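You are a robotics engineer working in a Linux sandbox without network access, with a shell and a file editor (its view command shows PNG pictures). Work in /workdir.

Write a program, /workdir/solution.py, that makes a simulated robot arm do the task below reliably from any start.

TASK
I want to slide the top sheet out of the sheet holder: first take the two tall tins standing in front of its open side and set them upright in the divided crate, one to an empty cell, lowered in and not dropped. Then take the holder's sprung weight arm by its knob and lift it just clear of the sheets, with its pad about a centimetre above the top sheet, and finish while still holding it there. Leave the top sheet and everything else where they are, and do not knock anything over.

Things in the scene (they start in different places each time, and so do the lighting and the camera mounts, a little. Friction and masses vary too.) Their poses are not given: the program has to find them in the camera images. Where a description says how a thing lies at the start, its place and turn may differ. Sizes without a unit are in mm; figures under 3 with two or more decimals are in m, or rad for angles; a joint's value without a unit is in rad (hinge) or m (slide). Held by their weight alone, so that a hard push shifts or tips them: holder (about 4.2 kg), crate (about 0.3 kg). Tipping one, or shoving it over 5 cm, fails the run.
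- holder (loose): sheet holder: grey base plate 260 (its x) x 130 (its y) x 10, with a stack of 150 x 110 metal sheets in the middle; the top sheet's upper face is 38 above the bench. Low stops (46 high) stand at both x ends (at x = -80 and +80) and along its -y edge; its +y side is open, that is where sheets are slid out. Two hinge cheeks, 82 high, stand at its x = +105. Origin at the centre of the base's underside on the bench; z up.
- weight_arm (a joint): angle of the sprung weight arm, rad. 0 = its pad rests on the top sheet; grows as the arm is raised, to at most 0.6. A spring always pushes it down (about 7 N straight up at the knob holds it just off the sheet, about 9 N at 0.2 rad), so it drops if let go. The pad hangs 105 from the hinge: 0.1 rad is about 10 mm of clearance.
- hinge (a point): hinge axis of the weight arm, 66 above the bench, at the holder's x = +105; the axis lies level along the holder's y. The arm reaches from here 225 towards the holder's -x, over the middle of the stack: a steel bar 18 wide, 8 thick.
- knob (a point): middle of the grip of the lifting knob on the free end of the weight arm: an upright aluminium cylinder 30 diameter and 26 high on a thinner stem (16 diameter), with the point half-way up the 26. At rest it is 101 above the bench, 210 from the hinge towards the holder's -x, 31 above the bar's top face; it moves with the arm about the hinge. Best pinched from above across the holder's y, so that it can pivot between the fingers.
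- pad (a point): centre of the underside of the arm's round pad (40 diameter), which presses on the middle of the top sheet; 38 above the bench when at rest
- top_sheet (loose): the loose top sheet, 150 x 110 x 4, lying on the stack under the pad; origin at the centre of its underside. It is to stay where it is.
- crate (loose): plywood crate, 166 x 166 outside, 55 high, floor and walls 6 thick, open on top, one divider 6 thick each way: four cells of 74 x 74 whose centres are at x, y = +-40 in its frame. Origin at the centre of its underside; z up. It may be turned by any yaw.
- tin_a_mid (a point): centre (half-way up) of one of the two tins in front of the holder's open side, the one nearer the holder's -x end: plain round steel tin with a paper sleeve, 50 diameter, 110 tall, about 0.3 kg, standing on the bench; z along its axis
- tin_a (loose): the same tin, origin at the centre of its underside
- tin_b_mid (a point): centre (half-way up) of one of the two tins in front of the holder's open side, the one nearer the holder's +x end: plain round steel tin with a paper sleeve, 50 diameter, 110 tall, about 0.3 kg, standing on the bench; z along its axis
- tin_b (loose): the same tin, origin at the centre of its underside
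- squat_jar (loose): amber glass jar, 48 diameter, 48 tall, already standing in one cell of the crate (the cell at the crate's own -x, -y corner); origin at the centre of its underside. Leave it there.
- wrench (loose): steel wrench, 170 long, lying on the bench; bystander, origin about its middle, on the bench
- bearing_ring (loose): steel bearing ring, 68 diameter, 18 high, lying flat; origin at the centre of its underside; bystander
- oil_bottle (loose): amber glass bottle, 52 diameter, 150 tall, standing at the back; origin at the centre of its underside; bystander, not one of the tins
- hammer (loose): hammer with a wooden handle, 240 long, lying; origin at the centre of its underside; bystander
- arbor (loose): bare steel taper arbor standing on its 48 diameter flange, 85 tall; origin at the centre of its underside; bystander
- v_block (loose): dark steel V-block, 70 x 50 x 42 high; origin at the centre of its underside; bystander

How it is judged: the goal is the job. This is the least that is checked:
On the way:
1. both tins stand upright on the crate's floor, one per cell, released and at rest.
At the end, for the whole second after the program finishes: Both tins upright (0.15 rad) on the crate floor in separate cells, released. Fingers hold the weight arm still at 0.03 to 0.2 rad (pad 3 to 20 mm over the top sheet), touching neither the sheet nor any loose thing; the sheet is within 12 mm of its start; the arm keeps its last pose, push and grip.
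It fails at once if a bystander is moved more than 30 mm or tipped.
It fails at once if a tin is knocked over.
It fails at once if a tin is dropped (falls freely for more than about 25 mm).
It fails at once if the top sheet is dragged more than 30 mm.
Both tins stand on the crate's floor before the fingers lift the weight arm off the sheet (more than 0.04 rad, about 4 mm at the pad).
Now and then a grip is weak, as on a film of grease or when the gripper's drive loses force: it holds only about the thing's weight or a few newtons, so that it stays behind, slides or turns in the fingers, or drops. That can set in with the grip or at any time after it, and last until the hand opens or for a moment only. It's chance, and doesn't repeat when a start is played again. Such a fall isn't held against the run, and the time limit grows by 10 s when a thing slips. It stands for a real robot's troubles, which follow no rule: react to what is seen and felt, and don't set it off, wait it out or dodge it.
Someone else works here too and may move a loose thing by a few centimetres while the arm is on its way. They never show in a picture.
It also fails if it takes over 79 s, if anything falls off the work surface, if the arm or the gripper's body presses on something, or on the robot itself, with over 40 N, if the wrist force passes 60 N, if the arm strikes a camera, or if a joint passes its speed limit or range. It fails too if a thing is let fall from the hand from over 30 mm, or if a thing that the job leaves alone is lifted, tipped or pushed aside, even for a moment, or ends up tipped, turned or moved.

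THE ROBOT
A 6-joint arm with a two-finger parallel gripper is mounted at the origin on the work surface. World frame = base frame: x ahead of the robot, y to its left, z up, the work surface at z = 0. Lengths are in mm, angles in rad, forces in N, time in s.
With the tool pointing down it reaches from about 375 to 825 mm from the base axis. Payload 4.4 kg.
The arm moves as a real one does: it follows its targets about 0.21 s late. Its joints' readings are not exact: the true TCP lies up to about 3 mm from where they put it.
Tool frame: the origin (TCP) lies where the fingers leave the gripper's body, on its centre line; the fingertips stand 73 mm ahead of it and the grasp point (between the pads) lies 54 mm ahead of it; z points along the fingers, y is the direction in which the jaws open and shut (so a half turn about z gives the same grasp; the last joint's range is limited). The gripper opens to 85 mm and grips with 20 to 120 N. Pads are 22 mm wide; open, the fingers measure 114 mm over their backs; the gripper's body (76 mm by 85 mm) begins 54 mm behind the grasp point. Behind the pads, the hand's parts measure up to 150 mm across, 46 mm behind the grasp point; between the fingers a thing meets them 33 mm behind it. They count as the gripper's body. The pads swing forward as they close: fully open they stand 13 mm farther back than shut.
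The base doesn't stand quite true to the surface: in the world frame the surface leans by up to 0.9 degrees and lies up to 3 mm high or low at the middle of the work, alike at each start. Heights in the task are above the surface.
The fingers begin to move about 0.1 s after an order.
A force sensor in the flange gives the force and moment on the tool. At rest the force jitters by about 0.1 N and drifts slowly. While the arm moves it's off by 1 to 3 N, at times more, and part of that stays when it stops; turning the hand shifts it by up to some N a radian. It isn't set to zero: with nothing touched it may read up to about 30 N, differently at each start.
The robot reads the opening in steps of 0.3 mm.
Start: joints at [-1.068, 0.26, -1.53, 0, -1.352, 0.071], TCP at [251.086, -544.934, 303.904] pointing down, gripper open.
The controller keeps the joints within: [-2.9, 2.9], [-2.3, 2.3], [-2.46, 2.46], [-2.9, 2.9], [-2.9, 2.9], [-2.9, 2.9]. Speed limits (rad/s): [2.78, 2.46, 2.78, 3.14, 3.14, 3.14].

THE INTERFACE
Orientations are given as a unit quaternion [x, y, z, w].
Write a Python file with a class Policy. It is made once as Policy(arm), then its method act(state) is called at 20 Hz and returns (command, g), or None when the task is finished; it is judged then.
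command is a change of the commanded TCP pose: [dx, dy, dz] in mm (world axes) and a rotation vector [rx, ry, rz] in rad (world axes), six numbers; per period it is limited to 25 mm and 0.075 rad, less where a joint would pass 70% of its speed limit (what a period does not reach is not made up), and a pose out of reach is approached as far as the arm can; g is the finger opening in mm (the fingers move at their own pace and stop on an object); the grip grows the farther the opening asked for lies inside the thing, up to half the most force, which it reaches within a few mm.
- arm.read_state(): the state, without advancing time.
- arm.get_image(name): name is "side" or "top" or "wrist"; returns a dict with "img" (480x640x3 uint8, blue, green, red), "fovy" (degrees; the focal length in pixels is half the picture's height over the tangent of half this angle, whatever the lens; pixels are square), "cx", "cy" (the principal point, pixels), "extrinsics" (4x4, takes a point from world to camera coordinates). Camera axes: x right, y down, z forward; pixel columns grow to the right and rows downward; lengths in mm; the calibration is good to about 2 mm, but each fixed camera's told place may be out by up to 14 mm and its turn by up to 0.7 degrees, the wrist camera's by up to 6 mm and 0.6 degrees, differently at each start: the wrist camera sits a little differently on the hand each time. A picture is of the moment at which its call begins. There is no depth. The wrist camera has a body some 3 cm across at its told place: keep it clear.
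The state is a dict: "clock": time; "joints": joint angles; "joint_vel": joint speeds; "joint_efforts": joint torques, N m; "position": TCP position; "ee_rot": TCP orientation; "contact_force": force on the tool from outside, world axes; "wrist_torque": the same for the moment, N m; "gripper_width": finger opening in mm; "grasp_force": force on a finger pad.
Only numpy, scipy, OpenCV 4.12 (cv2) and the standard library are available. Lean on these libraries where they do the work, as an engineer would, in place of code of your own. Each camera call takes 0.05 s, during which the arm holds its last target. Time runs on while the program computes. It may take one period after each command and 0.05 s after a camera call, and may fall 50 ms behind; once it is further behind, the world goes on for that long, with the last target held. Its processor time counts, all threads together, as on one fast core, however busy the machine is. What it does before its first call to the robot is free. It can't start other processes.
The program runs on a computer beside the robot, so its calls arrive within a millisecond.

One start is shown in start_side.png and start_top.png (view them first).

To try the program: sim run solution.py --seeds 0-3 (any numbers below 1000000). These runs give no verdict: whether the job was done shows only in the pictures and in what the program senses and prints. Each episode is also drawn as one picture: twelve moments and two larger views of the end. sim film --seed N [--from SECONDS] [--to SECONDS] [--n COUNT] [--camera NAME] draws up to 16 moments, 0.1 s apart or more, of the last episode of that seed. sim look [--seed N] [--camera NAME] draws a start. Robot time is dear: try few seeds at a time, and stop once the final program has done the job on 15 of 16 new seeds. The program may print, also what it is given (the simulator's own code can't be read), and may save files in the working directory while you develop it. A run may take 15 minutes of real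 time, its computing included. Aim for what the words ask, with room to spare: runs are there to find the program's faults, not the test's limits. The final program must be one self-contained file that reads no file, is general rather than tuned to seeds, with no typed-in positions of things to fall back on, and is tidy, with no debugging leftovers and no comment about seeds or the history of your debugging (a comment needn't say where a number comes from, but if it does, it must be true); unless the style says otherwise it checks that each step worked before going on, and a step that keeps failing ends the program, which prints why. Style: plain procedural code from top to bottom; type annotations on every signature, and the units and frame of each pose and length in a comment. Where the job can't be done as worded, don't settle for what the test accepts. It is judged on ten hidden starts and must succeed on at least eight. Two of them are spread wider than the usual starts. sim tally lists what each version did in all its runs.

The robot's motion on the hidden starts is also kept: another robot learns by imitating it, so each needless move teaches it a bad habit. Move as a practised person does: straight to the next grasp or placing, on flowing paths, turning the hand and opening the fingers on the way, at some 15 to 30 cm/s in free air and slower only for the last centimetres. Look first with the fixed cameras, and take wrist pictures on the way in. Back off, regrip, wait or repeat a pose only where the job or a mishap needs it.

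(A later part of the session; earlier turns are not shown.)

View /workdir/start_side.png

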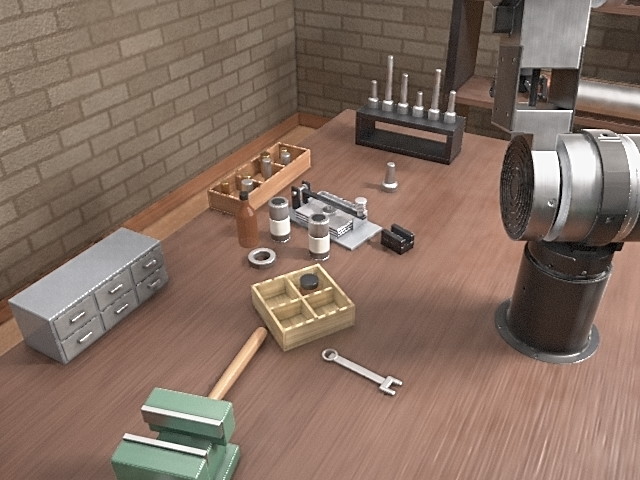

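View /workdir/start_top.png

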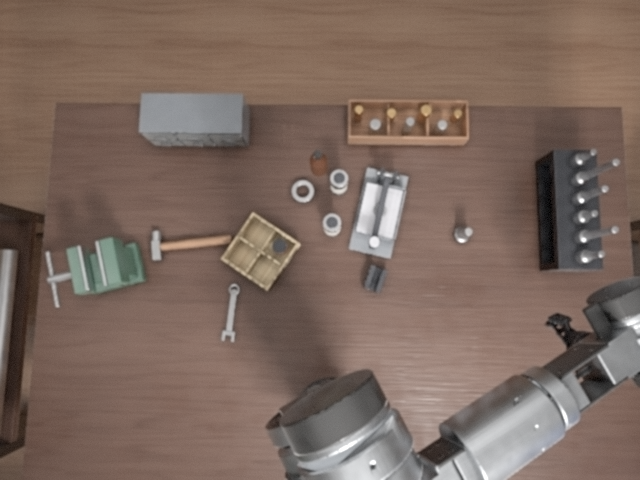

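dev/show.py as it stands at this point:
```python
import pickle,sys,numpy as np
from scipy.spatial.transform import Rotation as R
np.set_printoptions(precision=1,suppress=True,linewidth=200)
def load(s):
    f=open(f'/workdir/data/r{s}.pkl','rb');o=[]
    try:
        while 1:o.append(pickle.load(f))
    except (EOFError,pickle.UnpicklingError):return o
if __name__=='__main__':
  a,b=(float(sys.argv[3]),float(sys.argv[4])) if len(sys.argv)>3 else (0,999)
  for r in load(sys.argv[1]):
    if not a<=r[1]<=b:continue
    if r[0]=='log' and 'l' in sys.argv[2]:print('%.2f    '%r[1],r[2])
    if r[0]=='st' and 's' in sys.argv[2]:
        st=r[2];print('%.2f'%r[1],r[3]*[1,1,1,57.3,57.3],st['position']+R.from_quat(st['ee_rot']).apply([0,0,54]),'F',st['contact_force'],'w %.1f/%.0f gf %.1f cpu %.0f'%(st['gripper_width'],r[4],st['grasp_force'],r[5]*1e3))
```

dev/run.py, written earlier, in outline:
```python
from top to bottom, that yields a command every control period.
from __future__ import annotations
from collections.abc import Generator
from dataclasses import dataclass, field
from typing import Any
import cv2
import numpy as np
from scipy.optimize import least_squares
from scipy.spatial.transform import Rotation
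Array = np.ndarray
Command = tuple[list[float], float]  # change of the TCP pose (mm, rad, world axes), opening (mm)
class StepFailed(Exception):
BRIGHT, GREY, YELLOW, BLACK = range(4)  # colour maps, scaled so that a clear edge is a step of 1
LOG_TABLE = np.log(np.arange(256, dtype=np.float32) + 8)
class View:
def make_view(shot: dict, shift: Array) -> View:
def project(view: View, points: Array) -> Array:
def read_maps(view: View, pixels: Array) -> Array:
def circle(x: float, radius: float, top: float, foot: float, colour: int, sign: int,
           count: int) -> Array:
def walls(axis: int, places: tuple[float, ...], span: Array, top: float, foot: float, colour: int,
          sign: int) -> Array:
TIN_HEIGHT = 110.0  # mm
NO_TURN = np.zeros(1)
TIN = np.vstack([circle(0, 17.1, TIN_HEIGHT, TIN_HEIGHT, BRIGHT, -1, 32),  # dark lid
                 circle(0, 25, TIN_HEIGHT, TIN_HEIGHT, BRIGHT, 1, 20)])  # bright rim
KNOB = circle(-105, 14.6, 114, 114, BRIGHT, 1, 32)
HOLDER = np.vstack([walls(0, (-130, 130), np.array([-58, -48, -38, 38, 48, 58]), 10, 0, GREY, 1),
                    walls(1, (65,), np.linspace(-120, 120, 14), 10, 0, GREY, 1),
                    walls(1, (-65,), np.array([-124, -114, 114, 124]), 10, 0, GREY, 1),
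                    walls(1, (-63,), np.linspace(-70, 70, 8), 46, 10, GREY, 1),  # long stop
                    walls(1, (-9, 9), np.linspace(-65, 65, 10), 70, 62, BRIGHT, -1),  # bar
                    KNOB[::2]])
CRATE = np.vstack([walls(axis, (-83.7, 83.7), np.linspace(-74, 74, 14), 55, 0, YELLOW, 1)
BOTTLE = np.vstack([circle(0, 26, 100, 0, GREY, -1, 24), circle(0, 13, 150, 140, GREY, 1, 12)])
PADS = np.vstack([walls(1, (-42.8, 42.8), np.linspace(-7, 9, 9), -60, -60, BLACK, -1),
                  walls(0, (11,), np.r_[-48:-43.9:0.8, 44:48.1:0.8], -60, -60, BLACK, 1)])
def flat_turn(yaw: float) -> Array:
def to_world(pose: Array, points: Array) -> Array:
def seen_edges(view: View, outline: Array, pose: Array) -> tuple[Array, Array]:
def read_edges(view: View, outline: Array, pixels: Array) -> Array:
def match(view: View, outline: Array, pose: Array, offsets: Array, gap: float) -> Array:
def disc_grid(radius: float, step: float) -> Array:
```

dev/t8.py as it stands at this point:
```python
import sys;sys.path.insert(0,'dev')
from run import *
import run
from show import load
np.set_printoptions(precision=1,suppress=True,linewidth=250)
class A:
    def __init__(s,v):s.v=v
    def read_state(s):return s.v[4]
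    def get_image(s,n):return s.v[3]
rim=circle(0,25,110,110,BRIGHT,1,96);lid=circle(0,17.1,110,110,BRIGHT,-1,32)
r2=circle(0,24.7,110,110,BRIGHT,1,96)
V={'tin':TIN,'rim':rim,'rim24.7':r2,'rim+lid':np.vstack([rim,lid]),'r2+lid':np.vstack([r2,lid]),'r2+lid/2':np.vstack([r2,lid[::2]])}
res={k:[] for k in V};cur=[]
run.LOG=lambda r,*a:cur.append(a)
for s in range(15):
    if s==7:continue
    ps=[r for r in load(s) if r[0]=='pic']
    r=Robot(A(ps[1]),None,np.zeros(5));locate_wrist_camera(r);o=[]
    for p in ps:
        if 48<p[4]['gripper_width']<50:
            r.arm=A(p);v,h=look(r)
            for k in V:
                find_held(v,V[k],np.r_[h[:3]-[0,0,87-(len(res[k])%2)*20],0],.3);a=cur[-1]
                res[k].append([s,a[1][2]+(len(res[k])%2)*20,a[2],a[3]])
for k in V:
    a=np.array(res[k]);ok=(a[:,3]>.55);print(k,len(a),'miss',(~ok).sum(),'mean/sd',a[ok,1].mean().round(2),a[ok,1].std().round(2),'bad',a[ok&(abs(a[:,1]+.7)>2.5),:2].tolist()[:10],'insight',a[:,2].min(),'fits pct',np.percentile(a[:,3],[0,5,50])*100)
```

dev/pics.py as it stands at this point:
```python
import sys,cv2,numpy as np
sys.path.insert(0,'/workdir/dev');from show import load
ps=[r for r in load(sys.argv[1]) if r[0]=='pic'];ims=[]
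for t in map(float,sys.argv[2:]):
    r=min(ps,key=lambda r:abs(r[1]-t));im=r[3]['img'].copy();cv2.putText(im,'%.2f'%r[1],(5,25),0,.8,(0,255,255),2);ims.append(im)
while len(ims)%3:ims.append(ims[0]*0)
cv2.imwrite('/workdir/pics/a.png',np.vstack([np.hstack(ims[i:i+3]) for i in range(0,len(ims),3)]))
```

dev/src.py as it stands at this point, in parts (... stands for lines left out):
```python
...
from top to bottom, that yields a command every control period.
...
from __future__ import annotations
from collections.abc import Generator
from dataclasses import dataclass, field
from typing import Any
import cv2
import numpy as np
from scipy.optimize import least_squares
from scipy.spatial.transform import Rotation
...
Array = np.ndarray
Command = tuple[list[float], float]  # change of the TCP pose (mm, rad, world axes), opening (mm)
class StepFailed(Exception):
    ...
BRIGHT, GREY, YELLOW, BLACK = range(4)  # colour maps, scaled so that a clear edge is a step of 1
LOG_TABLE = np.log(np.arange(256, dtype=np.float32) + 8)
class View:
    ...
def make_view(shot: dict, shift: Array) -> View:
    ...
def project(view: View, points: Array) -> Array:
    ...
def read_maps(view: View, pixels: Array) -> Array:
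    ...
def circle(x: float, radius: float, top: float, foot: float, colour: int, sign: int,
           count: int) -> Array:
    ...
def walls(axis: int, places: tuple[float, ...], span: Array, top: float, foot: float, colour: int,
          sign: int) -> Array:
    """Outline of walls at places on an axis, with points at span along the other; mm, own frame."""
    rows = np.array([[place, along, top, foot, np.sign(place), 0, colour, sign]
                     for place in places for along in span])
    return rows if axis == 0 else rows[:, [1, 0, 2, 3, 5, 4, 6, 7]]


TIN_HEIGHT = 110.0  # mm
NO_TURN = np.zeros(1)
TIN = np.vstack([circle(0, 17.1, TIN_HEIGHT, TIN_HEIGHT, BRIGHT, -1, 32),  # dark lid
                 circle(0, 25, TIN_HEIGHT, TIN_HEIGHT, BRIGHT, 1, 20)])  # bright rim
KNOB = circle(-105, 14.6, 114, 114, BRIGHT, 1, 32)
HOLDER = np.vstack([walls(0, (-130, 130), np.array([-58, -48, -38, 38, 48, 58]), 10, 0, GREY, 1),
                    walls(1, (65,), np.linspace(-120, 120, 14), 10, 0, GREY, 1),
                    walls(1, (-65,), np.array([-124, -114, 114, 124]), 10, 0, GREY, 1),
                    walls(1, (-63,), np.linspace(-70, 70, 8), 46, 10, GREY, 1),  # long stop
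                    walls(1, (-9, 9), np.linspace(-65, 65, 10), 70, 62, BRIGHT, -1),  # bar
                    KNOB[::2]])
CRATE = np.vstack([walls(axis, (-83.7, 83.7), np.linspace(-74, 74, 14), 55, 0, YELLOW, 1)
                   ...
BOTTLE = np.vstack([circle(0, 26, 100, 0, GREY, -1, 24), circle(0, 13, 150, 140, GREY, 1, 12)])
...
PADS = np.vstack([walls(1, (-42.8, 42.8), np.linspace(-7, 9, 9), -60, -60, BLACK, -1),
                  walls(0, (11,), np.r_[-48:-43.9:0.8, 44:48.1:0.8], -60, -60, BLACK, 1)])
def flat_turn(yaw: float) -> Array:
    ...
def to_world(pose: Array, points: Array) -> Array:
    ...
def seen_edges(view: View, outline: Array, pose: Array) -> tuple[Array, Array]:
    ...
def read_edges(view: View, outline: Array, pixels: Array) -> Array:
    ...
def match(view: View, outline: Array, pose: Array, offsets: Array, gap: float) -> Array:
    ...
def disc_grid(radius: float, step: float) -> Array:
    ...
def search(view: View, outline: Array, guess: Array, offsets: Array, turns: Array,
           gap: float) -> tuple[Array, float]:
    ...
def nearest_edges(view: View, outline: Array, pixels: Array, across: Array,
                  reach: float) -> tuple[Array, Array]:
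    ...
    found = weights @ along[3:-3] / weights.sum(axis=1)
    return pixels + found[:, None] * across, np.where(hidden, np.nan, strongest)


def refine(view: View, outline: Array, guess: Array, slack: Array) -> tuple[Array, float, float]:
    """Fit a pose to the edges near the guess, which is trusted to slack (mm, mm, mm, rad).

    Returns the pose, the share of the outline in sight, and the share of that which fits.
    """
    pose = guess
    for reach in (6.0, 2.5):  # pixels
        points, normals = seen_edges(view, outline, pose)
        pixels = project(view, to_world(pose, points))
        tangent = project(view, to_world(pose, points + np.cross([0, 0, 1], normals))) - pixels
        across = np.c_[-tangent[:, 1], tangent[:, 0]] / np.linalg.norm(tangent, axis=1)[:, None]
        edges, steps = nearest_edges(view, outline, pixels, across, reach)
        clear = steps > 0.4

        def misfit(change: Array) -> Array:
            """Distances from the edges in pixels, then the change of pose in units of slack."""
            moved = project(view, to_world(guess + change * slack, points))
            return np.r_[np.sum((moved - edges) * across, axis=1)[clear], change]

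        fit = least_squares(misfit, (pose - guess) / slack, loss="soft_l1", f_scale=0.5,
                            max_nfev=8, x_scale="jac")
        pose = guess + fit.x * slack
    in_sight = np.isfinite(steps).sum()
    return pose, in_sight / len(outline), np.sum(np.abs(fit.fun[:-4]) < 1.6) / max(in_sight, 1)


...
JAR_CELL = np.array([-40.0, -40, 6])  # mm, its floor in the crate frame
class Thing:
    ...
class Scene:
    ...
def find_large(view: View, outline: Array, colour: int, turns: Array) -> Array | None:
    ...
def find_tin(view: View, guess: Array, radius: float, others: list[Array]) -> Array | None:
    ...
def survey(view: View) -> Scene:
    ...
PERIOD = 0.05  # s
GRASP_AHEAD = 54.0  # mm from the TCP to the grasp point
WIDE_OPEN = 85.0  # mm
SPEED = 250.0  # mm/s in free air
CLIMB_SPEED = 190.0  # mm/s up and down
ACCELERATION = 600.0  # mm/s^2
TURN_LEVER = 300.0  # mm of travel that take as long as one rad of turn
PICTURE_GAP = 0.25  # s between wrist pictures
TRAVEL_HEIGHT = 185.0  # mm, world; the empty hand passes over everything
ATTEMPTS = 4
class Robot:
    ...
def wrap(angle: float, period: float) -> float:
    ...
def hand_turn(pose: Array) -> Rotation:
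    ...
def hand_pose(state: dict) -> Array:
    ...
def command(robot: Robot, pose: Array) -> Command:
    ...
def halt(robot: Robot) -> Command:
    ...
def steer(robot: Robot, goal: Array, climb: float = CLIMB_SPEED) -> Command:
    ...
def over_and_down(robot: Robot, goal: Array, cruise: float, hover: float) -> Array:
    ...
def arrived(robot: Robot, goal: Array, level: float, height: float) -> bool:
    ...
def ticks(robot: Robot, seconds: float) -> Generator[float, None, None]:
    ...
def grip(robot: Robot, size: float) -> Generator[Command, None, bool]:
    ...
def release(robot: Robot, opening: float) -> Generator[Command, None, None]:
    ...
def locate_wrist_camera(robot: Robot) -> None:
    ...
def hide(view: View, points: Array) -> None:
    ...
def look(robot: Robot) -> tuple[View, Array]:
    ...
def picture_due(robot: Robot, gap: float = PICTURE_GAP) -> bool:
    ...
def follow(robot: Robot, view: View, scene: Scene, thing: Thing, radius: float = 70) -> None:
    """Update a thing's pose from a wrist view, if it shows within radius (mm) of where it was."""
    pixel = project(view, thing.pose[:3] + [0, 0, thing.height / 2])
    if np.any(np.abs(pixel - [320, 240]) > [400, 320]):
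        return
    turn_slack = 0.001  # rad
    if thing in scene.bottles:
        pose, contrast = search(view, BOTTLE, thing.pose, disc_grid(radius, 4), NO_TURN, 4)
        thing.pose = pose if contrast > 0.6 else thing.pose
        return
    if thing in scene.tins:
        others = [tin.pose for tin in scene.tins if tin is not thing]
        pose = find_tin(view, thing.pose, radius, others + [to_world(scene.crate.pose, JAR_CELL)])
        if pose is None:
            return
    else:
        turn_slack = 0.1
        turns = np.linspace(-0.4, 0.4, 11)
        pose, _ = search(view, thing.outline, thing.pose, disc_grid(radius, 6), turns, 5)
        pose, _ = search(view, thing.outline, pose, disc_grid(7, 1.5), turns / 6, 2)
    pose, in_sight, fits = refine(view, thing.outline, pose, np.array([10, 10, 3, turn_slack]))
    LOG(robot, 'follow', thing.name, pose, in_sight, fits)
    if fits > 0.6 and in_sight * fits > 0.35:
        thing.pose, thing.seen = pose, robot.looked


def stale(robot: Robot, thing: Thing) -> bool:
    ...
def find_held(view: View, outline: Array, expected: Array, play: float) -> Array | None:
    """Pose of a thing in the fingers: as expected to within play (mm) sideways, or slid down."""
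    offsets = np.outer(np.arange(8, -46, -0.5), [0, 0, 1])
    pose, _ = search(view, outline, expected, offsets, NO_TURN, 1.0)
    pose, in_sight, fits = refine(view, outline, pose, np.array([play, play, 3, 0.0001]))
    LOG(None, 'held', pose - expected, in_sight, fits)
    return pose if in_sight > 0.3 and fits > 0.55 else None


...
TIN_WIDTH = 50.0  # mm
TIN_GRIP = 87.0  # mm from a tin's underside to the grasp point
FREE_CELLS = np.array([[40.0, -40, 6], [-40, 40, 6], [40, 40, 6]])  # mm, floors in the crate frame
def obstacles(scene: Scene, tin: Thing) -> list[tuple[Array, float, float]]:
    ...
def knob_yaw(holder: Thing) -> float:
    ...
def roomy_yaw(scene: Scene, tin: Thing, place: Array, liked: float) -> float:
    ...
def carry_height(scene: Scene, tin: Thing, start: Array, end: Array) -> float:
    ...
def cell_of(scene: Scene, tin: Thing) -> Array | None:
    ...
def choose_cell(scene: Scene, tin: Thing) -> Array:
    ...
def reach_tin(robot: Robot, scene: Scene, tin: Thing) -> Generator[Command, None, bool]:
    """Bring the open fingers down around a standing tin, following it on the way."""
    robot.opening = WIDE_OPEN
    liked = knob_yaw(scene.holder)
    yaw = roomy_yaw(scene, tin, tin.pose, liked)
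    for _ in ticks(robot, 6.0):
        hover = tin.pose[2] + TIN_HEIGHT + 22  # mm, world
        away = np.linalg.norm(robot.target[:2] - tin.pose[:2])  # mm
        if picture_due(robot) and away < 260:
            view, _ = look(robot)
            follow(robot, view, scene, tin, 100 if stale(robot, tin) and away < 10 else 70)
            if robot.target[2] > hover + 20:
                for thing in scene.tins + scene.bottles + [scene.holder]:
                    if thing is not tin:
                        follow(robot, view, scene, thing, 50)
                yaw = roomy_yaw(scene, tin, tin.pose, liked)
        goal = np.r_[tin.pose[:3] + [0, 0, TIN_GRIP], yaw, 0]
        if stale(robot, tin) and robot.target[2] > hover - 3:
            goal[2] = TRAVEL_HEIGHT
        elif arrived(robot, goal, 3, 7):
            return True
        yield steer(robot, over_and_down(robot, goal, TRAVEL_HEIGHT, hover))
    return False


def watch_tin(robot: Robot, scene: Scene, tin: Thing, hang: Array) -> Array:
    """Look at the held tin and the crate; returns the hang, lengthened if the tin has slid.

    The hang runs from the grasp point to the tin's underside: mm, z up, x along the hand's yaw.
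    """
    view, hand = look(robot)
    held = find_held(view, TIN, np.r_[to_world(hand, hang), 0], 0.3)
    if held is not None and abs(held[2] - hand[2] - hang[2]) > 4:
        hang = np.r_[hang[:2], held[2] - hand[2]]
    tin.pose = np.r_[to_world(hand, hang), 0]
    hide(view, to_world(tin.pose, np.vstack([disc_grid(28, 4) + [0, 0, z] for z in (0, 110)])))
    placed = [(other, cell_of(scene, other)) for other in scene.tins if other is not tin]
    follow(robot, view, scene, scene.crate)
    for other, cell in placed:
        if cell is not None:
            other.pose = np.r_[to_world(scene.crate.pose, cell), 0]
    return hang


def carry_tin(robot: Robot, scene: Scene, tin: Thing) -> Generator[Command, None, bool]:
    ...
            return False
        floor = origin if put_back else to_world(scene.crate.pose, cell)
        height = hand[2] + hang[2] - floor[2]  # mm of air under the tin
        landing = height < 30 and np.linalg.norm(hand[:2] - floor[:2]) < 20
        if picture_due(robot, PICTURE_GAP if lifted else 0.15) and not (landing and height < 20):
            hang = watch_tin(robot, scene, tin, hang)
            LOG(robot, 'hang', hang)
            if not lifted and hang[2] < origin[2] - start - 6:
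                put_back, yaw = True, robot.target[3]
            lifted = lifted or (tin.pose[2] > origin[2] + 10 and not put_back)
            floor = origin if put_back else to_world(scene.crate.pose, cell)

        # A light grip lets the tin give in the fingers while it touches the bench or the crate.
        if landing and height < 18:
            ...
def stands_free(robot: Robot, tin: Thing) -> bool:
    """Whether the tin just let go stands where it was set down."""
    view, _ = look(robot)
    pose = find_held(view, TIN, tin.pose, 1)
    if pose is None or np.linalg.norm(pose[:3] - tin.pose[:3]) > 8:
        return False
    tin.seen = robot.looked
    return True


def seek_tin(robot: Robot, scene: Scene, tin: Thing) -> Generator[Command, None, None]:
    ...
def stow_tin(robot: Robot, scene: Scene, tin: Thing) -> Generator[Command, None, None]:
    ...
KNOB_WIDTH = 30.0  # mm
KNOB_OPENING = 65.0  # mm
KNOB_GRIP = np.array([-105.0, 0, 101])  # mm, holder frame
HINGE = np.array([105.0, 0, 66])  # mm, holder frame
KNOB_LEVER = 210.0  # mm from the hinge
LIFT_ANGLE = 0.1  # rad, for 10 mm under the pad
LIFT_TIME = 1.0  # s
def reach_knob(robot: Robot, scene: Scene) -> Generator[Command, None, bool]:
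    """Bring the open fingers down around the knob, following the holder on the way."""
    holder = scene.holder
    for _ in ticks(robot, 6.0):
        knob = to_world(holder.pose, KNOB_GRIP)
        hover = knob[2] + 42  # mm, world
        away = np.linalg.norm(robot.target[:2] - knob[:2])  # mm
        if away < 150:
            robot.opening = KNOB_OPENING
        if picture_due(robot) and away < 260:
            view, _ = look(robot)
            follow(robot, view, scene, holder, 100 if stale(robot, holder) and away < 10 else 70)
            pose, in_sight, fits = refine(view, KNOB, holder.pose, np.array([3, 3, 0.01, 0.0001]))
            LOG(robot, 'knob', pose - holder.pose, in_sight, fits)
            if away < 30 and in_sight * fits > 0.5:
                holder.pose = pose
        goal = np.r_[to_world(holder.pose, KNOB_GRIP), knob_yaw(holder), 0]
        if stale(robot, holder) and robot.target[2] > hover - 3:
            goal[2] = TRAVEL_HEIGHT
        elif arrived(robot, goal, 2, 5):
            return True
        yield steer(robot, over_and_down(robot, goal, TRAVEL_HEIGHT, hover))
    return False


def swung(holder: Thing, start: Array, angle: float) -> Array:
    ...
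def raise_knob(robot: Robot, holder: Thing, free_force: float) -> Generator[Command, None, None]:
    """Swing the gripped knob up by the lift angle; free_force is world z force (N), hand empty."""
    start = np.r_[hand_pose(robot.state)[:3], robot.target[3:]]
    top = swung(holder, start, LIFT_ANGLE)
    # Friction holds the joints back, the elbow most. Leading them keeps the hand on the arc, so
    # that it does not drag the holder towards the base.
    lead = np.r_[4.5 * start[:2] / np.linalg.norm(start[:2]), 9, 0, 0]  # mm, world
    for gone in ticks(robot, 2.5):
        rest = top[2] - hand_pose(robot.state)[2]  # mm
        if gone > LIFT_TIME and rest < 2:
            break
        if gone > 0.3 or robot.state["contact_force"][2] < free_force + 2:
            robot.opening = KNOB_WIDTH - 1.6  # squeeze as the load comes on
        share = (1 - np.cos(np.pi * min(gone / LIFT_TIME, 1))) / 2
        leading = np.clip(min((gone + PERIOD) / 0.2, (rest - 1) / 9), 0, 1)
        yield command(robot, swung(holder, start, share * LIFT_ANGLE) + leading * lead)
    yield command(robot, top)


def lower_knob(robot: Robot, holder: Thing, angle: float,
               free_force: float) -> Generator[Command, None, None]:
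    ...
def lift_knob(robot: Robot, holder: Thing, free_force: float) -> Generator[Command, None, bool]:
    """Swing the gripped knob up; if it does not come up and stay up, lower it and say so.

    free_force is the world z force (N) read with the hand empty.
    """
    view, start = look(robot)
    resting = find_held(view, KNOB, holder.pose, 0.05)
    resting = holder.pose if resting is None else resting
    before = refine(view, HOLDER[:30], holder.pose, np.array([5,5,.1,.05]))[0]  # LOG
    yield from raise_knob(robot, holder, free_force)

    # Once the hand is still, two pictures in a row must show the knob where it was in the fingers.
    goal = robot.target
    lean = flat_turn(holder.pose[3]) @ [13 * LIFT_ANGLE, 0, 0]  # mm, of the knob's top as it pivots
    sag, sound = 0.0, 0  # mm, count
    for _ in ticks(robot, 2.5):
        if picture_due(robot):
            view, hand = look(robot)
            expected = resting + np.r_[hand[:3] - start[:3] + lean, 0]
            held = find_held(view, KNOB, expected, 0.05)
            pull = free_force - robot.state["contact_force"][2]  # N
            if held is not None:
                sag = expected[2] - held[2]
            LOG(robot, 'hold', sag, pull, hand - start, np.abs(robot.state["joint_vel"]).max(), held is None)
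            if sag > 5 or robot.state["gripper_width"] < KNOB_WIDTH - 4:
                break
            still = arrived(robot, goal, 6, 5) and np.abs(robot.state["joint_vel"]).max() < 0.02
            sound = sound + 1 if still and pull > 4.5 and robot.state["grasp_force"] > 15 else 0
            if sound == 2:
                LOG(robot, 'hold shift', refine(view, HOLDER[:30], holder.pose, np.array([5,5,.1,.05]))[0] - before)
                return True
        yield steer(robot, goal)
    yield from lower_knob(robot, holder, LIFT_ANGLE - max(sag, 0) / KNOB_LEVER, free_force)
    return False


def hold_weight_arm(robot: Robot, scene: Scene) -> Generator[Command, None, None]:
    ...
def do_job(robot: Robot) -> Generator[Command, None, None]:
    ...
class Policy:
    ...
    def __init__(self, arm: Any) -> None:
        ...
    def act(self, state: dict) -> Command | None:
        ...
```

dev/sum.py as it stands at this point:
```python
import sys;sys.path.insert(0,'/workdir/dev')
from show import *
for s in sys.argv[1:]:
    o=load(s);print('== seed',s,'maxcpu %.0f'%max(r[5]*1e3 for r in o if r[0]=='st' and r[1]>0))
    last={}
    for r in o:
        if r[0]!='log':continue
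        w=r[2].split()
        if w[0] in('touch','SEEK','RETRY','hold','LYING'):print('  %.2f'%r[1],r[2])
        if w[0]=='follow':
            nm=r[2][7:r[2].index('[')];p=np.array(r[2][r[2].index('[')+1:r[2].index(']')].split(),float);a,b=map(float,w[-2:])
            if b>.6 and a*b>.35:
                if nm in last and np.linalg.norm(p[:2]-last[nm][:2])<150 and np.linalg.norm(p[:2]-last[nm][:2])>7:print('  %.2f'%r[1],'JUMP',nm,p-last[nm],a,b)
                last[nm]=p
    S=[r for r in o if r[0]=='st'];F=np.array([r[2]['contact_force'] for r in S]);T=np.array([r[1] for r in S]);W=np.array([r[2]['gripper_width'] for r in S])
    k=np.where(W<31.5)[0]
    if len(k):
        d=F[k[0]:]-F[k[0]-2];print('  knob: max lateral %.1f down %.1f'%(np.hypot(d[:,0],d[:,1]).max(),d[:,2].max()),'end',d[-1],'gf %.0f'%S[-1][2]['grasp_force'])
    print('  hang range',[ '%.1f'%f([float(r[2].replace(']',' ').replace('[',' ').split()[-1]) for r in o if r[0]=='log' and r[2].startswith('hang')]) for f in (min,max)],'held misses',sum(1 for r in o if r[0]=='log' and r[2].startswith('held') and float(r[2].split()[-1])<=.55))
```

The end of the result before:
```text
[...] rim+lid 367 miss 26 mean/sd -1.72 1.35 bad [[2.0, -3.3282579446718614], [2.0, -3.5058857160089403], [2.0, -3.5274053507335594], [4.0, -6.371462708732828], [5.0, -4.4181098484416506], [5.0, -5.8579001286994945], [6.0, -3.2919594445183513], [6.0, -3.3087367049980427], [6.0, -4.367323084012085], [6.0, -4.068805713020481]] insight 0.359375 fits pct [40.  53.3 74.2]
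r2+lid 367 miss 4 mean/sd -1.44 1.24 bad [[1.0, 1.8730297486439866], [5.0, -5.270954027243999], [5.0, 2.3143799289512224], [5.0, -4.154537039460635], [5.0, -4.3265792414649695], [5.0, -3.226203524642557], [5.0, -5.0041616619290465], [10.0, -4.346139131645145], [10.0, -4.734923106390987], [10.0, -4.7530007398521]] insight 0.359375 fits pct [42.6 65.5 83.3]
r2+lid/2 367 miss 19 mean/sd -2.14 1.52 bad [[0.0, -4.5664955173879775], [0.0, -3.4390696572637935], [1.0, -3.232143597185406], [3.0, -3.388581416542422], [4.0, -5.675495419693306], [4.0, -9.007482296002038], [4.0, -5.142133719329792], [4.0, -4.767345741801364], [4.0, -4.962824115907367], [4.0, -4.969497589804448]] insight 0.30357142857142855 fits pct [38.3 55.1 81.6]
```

```bash
cd /workdir; python3 - <<'E'
s=open('dev/t8.py').read()
a=s.index("V={");b=s.index("res={")
s=s[:a]+"V={'%.1f/%d'%(r,n):np.vstack([circle(0,r,110,110,BRIGHT,1,n),lid]) for r in (23.6,24,24.4) for n in (32,64)}\n"+s[b:]
s=s.replace("abs(a[:,1]+.7)>2.5),:2].tolist()[:10]","abs(a[:,1]+.7)>3),:2].round(1).tolist()[:14]")
open('dev/t8.py','w').write(s)
E
python3 dev/t8.py; python3 - <<'E'
import sys,cv2,numpy as np
sys.path.insert(0,'/workdir/dev');from show import load
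ims=[]
for s,t in ((10,10.9),(14,13),(5,5),(4,12.4),(0,12.5),(6,5)):
    r=min([r for r in load(s) if r[0]=='pic'],key=lambda r:abs(r[1]-t));ims.append(cv2.resize(r[3]['img'][200:440,200:410],None,fx=3,fy=3))
cv2.imwrite('/workdir/pics/a.png',np.vstack([np.hstack(ims[:3]),np.hstack(ims[3:])]))
E
```

View /workdir/pics/a.png

```text
23.6/32 367 miss 9 mean/sd -0.04 0.93 bad [[14.0, -4.3], [14.0, -3.8], [14.0, -3.9], [14.0, -3.7]] insight 0.46875 fits pct [32.6 65.6 77.5]
23.6/64 367 miss 4 mean/sd 0.41 1.1 bad [[10.0, -3.8], [10.0, -3.9], [10.0, -4.3], [11.0, 2.4], [13.0, 2.9], [13.0, 2.9], [13.0, 2.7], [13.0, 2.8], [13.0, 2.9], [13.0, 2.6], [13.0, 2.6], [13.0, 2.5], [13.0, 2.5], [13.0, 2.6]] insight 0.3958333333333333 fits pct [45.6 64.6 79.2]
24.0/32 367 miss 4 mean/sd -0.39 1.17 bad [[10.0, -5.3], [10.0, -5.4], [10.0, -5.3], [10.0, -4.9], [10.0, -9.2], [14.0, -4.6], [14.0, -4.3], [14.0, -4.2], [14.0, -4.1], [14.0, -3.8], [14.0, -3.7], [14.0, -3.9], [14.0, -4.2], [14.0, -4.1]] insight 0.46875 fits pct [39.5 75.8 86.8]
24.0/64 367 miss 0 mean/sd -0.36 1.22 bad [[10.0, -5.4], [10.0, -5.2], [10.0, -5.0], [10.0, -6.0], [10.0, -6.9], [10.0, -6.8], [14.0, -4.7], [14.0, -4.1], [14.0, -4.0], [14.0, -3.8], [14.0, -4.1], [14.0, -3.9]] insight 0.3958333333333333 fits pct [55.4 74.5 85.7]
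24.4/32 367 miss 0 mean/sd -0.74 1.17 bad [[10.0, -4.2], [10.0, -4.2], [10.0, -4.0], [10.0, -3.7], [10.0, -10.2], [10.0, -4.6], [10.0, -4.1], [10.0, -5.2], [14.0, -5.1], [14.0, -4.8], [14.0, -4.6], [14.0, -4.6], [14.0, -4.6], [14.0, -4.5]] insight 0.46875 fits pct [59.1 76.9 88.1]
24.4/64 367 miss 1 mean/sd -0.91 1.15 bad [[10.0, -4.6], [10.0, -4.6], [10.0, -4.4], [10.0, -4.2], [10.0, -7.4], [10.0, -4.7], [10.0, -4.8], [10.0, -5.4], [14.0, -5.3], [14.0, -4.9], [14.0, -4.9], [14.0, -4.6], [14.0, -4.8], [14.0, -4.8]] insight 0.40625 fits pct [51.9 74.5 86.8]
```

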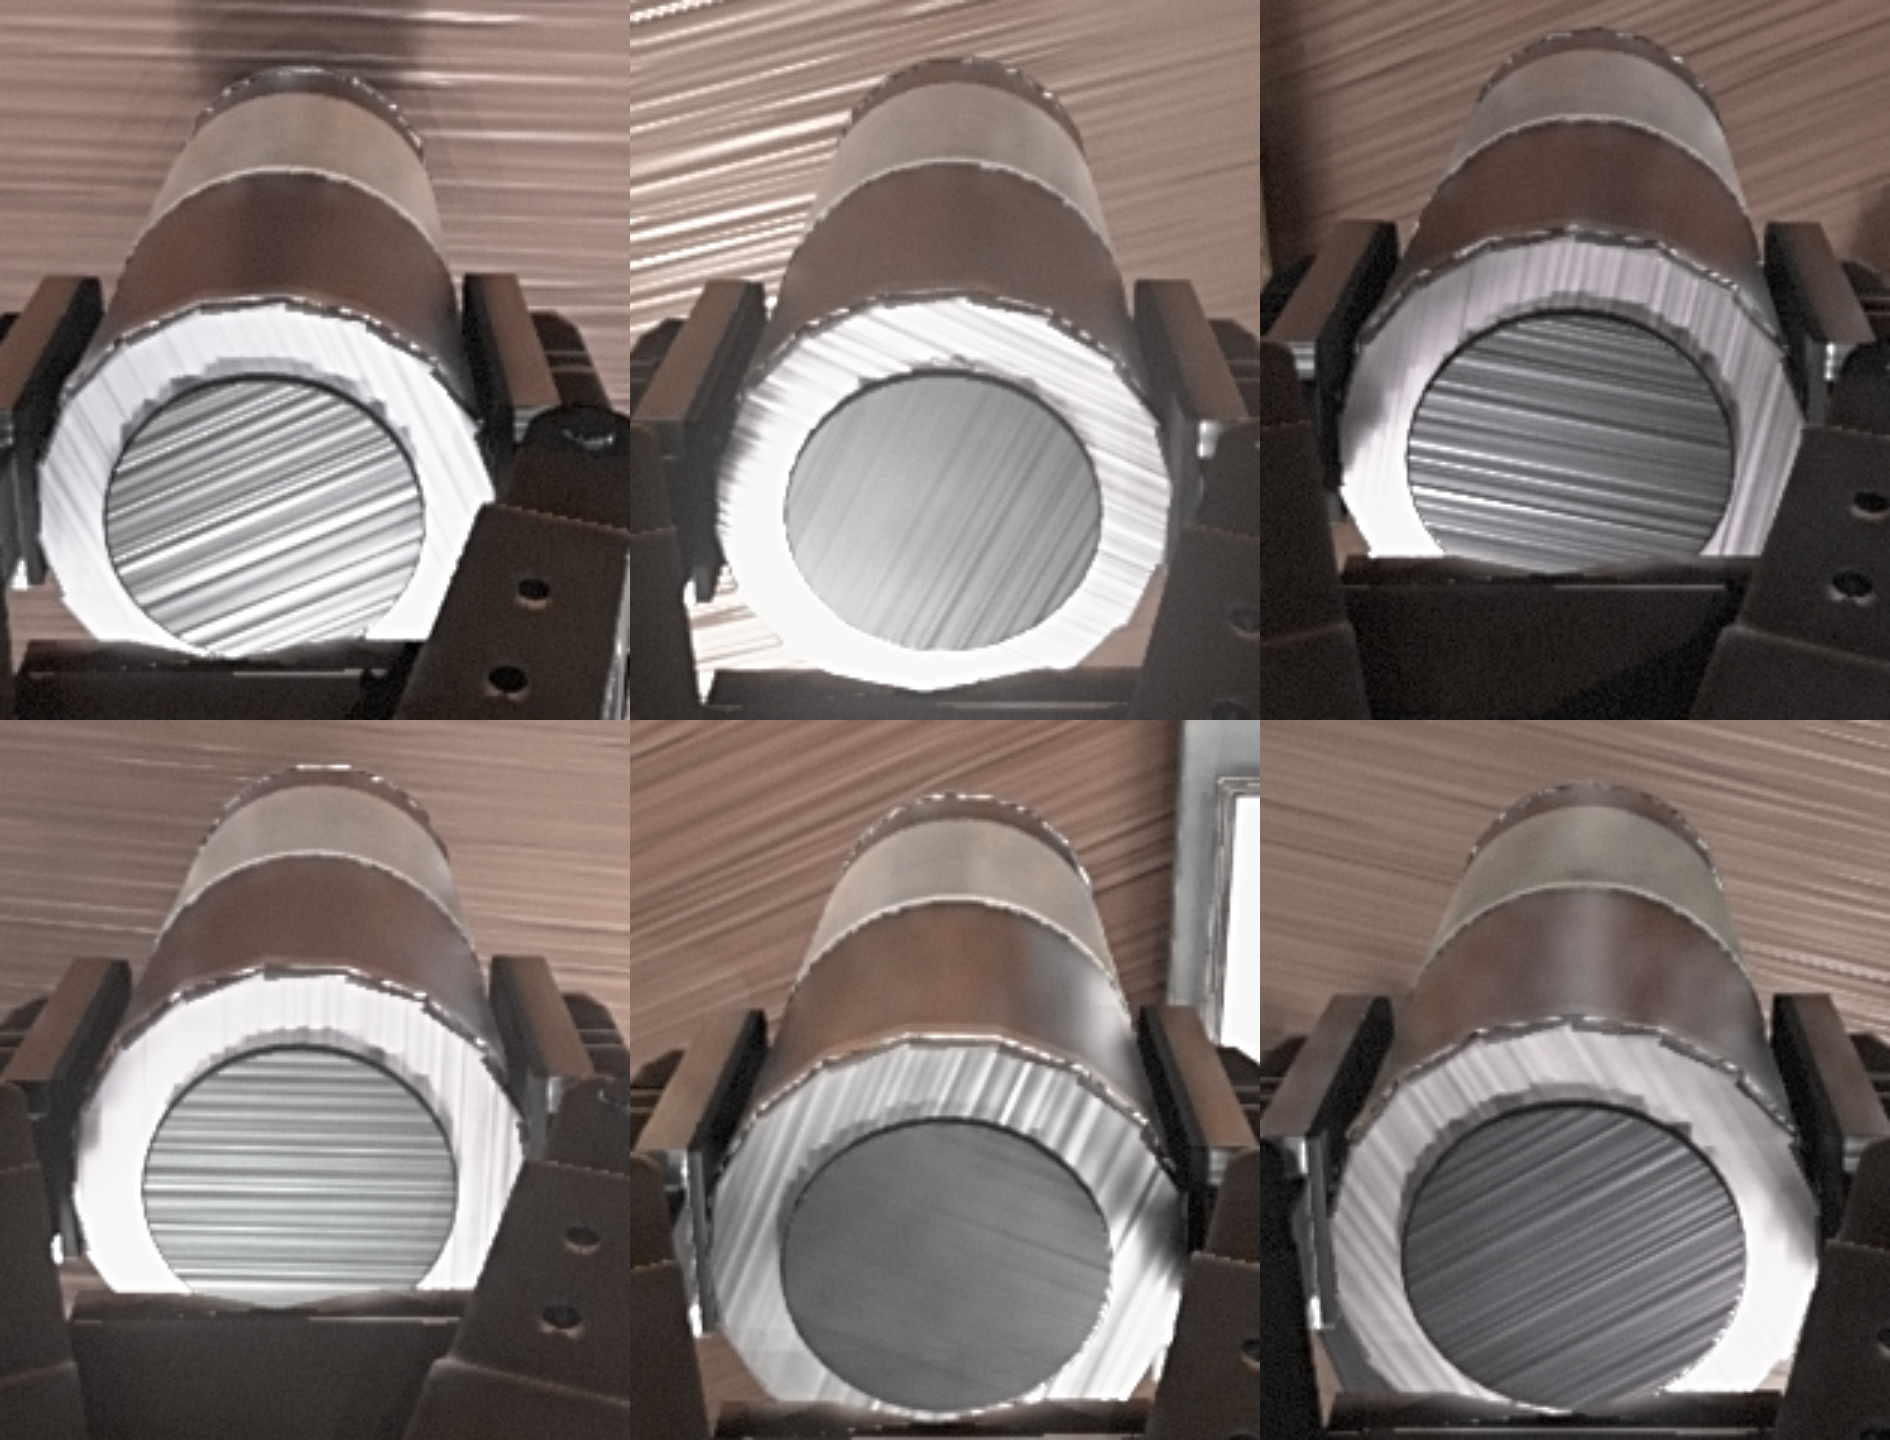

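```bash
cd /workdir; python3 - <<'E'
s=open('dev/t8.py').read()
a=s.index("V={");b=s.index("res={")
s=s[:a]+"def sl(z):\n    c=circle(0,25.2,z,z,BRIGHT,-1,64);return c[c[:,4]>.6]\nV={'%.1f'%z:np.vstack([circle(0,24,110,110,BRIGHT,1,48),lid,sl(z)]) for z in (62,64,66,68,70,72,74)}\n"+s[b:]
s=s.replace("(len(res[k])%2)*20],0]","(len(res[k])%2)*20],h[3]]")
open('dev/t8.py','w').write(s)
E
python3 dev/t8.py
```

```text
62.0 367 miss 70 mean/sd -1.03 1.64 bad [[4.0, -12.4], [4.0, -12.7], [5.0, -9.3], [5.0, -8.6], [10.0, -11.9], [14.0, -5.7], [14.0, -5.0], [14.0, -4.9], [14.0, -4.8], [14.0, -4.7], [14.0, -4.9], [14.0, -4.8], [14.0, -5.2], [14.0, -5.1]] insight 0.5555555555555556 fits pct [29.9 47.6 60.6]
64.0 367 miss 140 mean/sd -1.68 2.22 bad [[4.0, -12.2], [5.0, -8.6], [5.0, -6.6], [8.0, -11.8], [8.0, -9.6], [10.0, -8.9], [10.0, -8.8], [10.0, -9.9], [10.0, -9.7], [10.0, -11.1], [10.0, -12.2], [10.0, -11.8], [14.0, -5.5], [14.0, -5.0]] insight 0.5353535353535354 fits pct [28.6 45.8 57.1]
66.0 367 miss 113 mean/sd -1.71 2.15 bad [[1.0, -8.4], [1.0, -8.5], [10.0, -10.3], [10.0, -10.2], [10.0, -10.7], [10.0, -9.6], [10.0, -10.7], [10.0, -11.0], [10.0, -11.4], [10.0, -11.1], [10.0, -11.9], [14.0, -3.8], [14.0, -5.2], [14.0, -5.3]] insight 0.5353535353535354 fits pct [30.3 46.  60.3]
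68.0 367 miss 42 mean/sd -1.18 1.16 bad [[1.0, -6.3], [1.0, -8.6], [14.0, -4.6], [14.0, -5.0], [14.0, -4.9], [14.0, -4.9], [14.0, -4.9], [14.0, -4.8], [14.0, -4.7], [14.0, -4.6], [14.0, -4.5]] insight 0.5454545454545454 fits pct [22.4 48.4 77.9]
70.0 367 miss 1 mean/sd -0.72 1.12 bad [[13.0, 2.4], [13.0, 2.4], [14.0, -4.2], [14.0, -4.4], [14.0, -4.3], [14.0, -4.4], [14.0, -4.3], [14.0, -4.1], [14.0, -4.0], [14.0, -3.9], [14.0, -3.9]] insight 0.5454545454545454 fits pct [45.6 71.8 86.4]
72.0 367 miss 0 mean/sd -0.03 1.12 bad [[13.0, 2.7], [13.0, 2.7], [13.0, 2.6], [13.0, 2.6], [13.0, 2.3], [13.0, 2.4], [13.0, 2.5], [13.0, 2.5], [13.0, 2.5], [13.0, 2.7], [13.0, 2.6], [13.0, 2.7], [13.0, 2.6], [13.0, 2.7]] insight 0.5353535353535354 fits pct [57.1 77.8 87.5]
74.0 367 miss 9 mean/sd 0.26 1.32 bad [[4.0, -5.7], [8.0, -6.5], [10.0, -4.0], [10.0, -4.2], [10.0, -4.5], [10.0, -3.8], [10.0, -4.0], [10.0, -5.1], [10.0, -5.4], [10.0, -4.6], [11.0, 2.3], [11.0, 2.3], [11.0, 2.5], [13.0, 2.5]] insight 0.5353535353535354 fits pct [43.5 63.9 78.1]
```

```bash
cd /workdir; python3 - <<'E'
s=open('dev/src.py').read()
def rep(a,b):
    global s
    assert s.count(a)==1,(s.count(a),a)
    s=s.replace(a,b)
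rep('''                 circle(0, 25, TIN_HEIGHT, TIN_HEIGHT, BRIGHT, 1, 20)])  # bright rim
''','''                 circle(0, 24.7, TIN_HEIGHT, TIN_HEIGHT, BRIGHT, 1, 20)])  # bright rim
# A tin in the fingers, with x towards the wrist camera: lid, rim and the sleeve's upper edge.
SLEEVE = circle(0, 25.2, 71.5, 71.5, BRIGHT, -1, 64)
HELD_TIN = np.vstack([TIN[:32], circle(0, 24, TIN_HEIGHT, TIN_HEIGHT, BRIGHT, 1, 48),
                      SLEEVE[SLEEVE[:, 4] > 0.6]])
''')
rep("find_held(view, TIN, np.r_[to_world(hand, hang), 0], 0.3)","find_held(view, HELD_TIN, np.r_[to_world(hand, hang), hand[3]], 0.3)")
rep('''    view, _ = look(robot)
    pose = find_held(view, TIN, tin.pose, 1)''','''    view, hand = look(robot)
    pose = find_held(view, HELD_TIN, np.r_[tin.pose[:3], hand[3]], 1)''')
rep("origin[2] - start - 6","origin[2] - start - 7")
rep("(rest - 1) / 9","(rest - 3.5) / 9")
rep('''    Returns the pose, the share of the outline in sight, and the share of that which fits.
''','''    Returns the pose, how well the edges that fit pin it in its weakest direction (1 for a whole
    circle or square), and the share of the visible outline that fits.
''')
rep('''    in_sight = np.isfinite(steps).sum()
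    return pose, in_sight / len(outline), np.sum(np.abs(fit.fun[:-4]) < 1.6) / max(in_sight, 1)
''','''    fitting = normals[clear][np.abs(fit.fun[:-4]) < 1.6, :2]
    pinned = 2 * np.linalg.eigvalsh(fitting.T @ fitting)[0] / len(outline)
    return pose, pinned, len(fitting) / max(np.isfinite(steps).sum(), 1)
''')
rep('''    pose, in_sight, fits = refine(view, thing.outline, pose, np.array([10, 10, 3, turn_slack]))
    LOG(robot, 'follow', thing.name, pose, in_sight, fits)
    if fits > 0.6 and in_sight * fits > 0.35:
        thing.pose, thing.seen = pose, robot.looked
''','''    pose, pinned, fits = refine(view, thing.outline, pose, np.array([10, 10, 0.02, turn_slack]))
    if fits > 0.45 and pinned > 0.5:  # enough of it shows to tell its height by its size
        pose, pinned, fits = refine(view, thing.outline, pose, np.array([10, 10, 1, turn_slack]))
    LOG(robot, 'follow', thing.name, pose, pinned, fits)
    if fits > 0.6 and pinned > 0.2:
        thing.pose, thing.seen = pose, robot.looked
''')
rep('''    pose, in_sight, fits = refine(view, outline, pose, np.array([play, play, 3, 0.0001]))
    LOG(None, 'held', pose - expected, in_sight, fits)
    return pose if in_sight > 0.3 and fits > 0.55 else None''','''    pose, pinned, fits = refine(view, outline, pose, np.array([play, play, 3, 0.0001]))
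    LOG(None, 'held', pose - expected, pinned, fits)
    return pose if pinned > 0.1 and fits > 0.55 else None''')
rep('''            pose, in_sight, fits = refine(view, KNOB, holder.pose, np.array([3, 3, 0.01, 0.0001]))
            LOG(robot, 'knob', pose - holder.pose, in_sight, fits)
            if away < 30 and in_sight * fits > 0.5:''','''            pose, pinned, _ = refine(view, KNOB, holder.pose, np.array([3, 3, 0.01, 0.0001]))
            LOG(robot, 'knob', pose - holder.pose, pinned)
            if away < 30 and pinned > 0.5:''')
open('dev/src.py','w').write(s)
E
sed -i 's/b>.6 and a\*b>.35/b>.6 and a>.2/' dev/sum.py
cat dev/src.py dev/wrap.py > dev/run.py
cat > dev/replay.py <<'E'
# replay follow() for every thing over all saved wrist pictures
import sys;sys.path.insert(0,'dev')
from run import *
import run
from show import load
np.set_printoptions(precision=1,suppress=True,linewidth=250)
class A:
    def __init__(s,v):s.v=v
    def read_state(s):return s.v[4]
    def get_image(s,n):return s.v[3]
cur=[];run.LOG=lambda r,*a:cur.append(a)
for s in map(int,sys.argv[1:]):
    o=load(s);ps=[r for r in o if r[0]=='pic']
    gf=[(round(r[1],2),round(r[2]['grasp_force'])) for a,r in zip([r for r in o if r[0]=='st'],[r for r in o if r[0]=='st'][1:]) if a[2]['grasp_force']>30 and r[2]['grasp_force']<.8*a[2]['grasp_force'] and a[4]<40]
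    sc=survey(make_view(ps[0][3],np.zeros(3)))
    r=Robot(A(ps[1]),None,np.zeros(5));locate_wrist_camera(r);C=[];H=[];T=[]
    for p in ps[2:]:
        r.arm=A(p);r.state=p[4];w=p[4]['gripper_width'];h=hand_pose(p[4])
        if 48<w<50:
            watch_tin(r,sc,sc.tins[0],np.array([0,0,-87.]))
            if sc.crate.seen==r.looked:C.append([*sc.crate.pose[:3],*cur[-1][-2:]])
        elif w>60:
            v,_=look(r);follow(r,v,sc,sc.holder)
            if sc.holder.seen==r.looked:H.append([*sc.holder.pose[:3],*cur[-1][-2:]])
    print(s,gf)
    for n,a in(('crate',np.array(C)),('holder',np.array(H))):print('  ',n,len(a),'dev xy',np.abs(a[:,:2]-np.median(a[:,:2],0)).max(0),'z',a[:,2],'pin',(a[-6:,3]*100).round())
E
python3 dev/replay.py 0 1 2 3 4 5 6 8 9 10 11 12 13 14
```

```text
0 []
   crate 12 dev xy [1.3 1.6] z [ 0.   0.  -0.1 -0.7 -0.7 -0.7 -0.7 -0.7 -0.7 -0.7 -0.8 -0.8] pin [50. 25. 35. 45. 50. 28.]
   holder 3 dev xy [0.7 2.5] z [-0. -0. -0.] pin [21. 22. 27.]
1 []
   crate 10 dev xy [1.2 1.4] z [ 0.  -0.  -0.  -1.  -1.  -1.2 -1.4 -1.4 -1.4 -1.4] pin [62. 57. 52. 42. 48. 48.]
   holder 2 dev xy [0.9 0.8] z [-0. -0.] pin [27. 21.]
2 []
   crate 11 dev xy [2.6 1.1] z [-0.  -0.  -0.  -1.8 -1.8 -1.4 -1.4 -1.4 -1.4 -1.4 -1.4] pin [57. 50. 35. 35. 42. 28.]
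   holder 4 dev xy [0.5 1.3] z [ 0.  0. -0. -0.] pin [30. 28. 21. 24.]
3 []
   crate 13 dev xy [1.3 1.4] z [-0.  -0.  -0.  -2.5 -2.7 -2.7 -2.7 -2.7 -2.7 -2.4 -2.4 -2.4 -2.4] pin [32. 45. 55. 48. 50. 38.]
   holder 3 dev xy [0.5 1.3] z [-0. -0. -0.] pin [28. 26. 22.]
4 []
   crate 13 dev xy [0.9 1. ] z [-0.  -0.  -0.  -1.5 -1.2 -1.2 -1.2 -1.2 -1.2 -1.2 -1.2 -1.2 -1.2] pin [25. 30. 45. 42. 50. 45.]
   holder 4 dev xy [0.4 2.8] z [ 0.  0.  0. -0.] pin [29. 27. 21. 20.]
5 []
   crate 12 dev xy [2.9 3.9] z [-0. -0. -0. -0. -0. -0. -0. -0. -0. -0. -0. -0.] pin [45. 30. 35. 40. 28. 28.]
   holder 7 dev xy [1.4 1.4] z [ 0.  0. -0. -0. -0. -0. -0.] pin [28. 34. 30. 31. 34. 22.]
6 []
   crate 10 dev xy [1.  0.7] z [ 0.  -0.  -1.9 -2.  -2.2 -2.2 -2.2 -2.2 -2.2 -2.2] pin [57. 50. 38. 40. 42. 40.]
   holder 2 dev xy [0.2 0.2] z [-0. -0.] pin [26. 22.]
8 []
   crate 13 dev xy [2.6 1.7] z [-0.  -0.  -0.  -1.8 -2.  -2.  -2.  -2.  -2.  -2.  -2.  -2.  -2. ] pin [22. 30. 42. 48. 40. 28.]
   holder 4 dev xy [0.5 2.1] z [ 0.  0. -0. -0.] pin [29. 21. 20. 20.]
9 []
   crate 11 dev xy [1.1 1.4] z [ 0.   0.   0.1 -0.1 -0.6 -0.9 -0.9 -0.9 -0.9 -0.9 -0.9] pin [57. 35. 22. 35. 40. 35.]
   holder 9 dev xy [1.1 0.9] z [ 0.  0.  0.  0.  0. -0.  0.  0. -0.] pin [30. 22. 22. 24. 26. 33.]
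10 [(11.13, 40)]
   crate 12 dev xy [1.  1.8] z [-0. -0. -0. -0. -0. -0. -0. -0. -0. -0. -0. -0.] pin [38. 25. 28. 35. 25. 25.]
   holder 6 dev xy [1.  3.5] z [-0.  0. -0. -0. -0. -0.] pin [32. 30. 23. 24. 27. 24.]
11 []
   crate 9 dev xy [1.2 1.7] z [-0.   0.   0.  -1.  -1.7 -1.7 -1.7 -1.7 -1.7] pin [68. 57. 30. 30. 30. 22.]
   holder 6 dev xy [0.9 3.3] z [ 0.  0.  0.  0.  0. -0.] pin [28. 28. 30. 23. 23. 29.]
12 []
   crate 9 dev xy [1.  0.7] z [-0. -0. -0. -0. -0. -0. -0. -0. -0.] pin [50. 50. 22. 38. 42. 35.]
   holder 1 dev xy [0. 0.] z [0.] pin [20.]
13 []
   crate 12 dev xy [ 4.2 18.3] z [-0.  -2.1 -1.6 -1.5 -1.5 -1.5 -1.5 -1.5 -1.5 -1.5 -1.5 -1.5] pin [30. 25. 42. 38. 42. 42.]
   holder 7 dev xy [1.2 1.4] z [-0. -0. -0. -0. -0. -0. -0.] pin [31. 31. 22. 21. 25. 20.]
14 [(12.27, 29)]
   crate 12 dev xy [2.  0.7] z [-0. -0. -0. -0. -0. -0. -0. -0. -0. -0. -0. -0.] pin [50. 30. 32. 22. 28. 28.]
   holder 9 dev xy [1.2 0.5] z [ 0.  0.  0. -0. -0. -0. -0. -0. -0.] pin [27. 28. 27. 25. 31. 20.]
```

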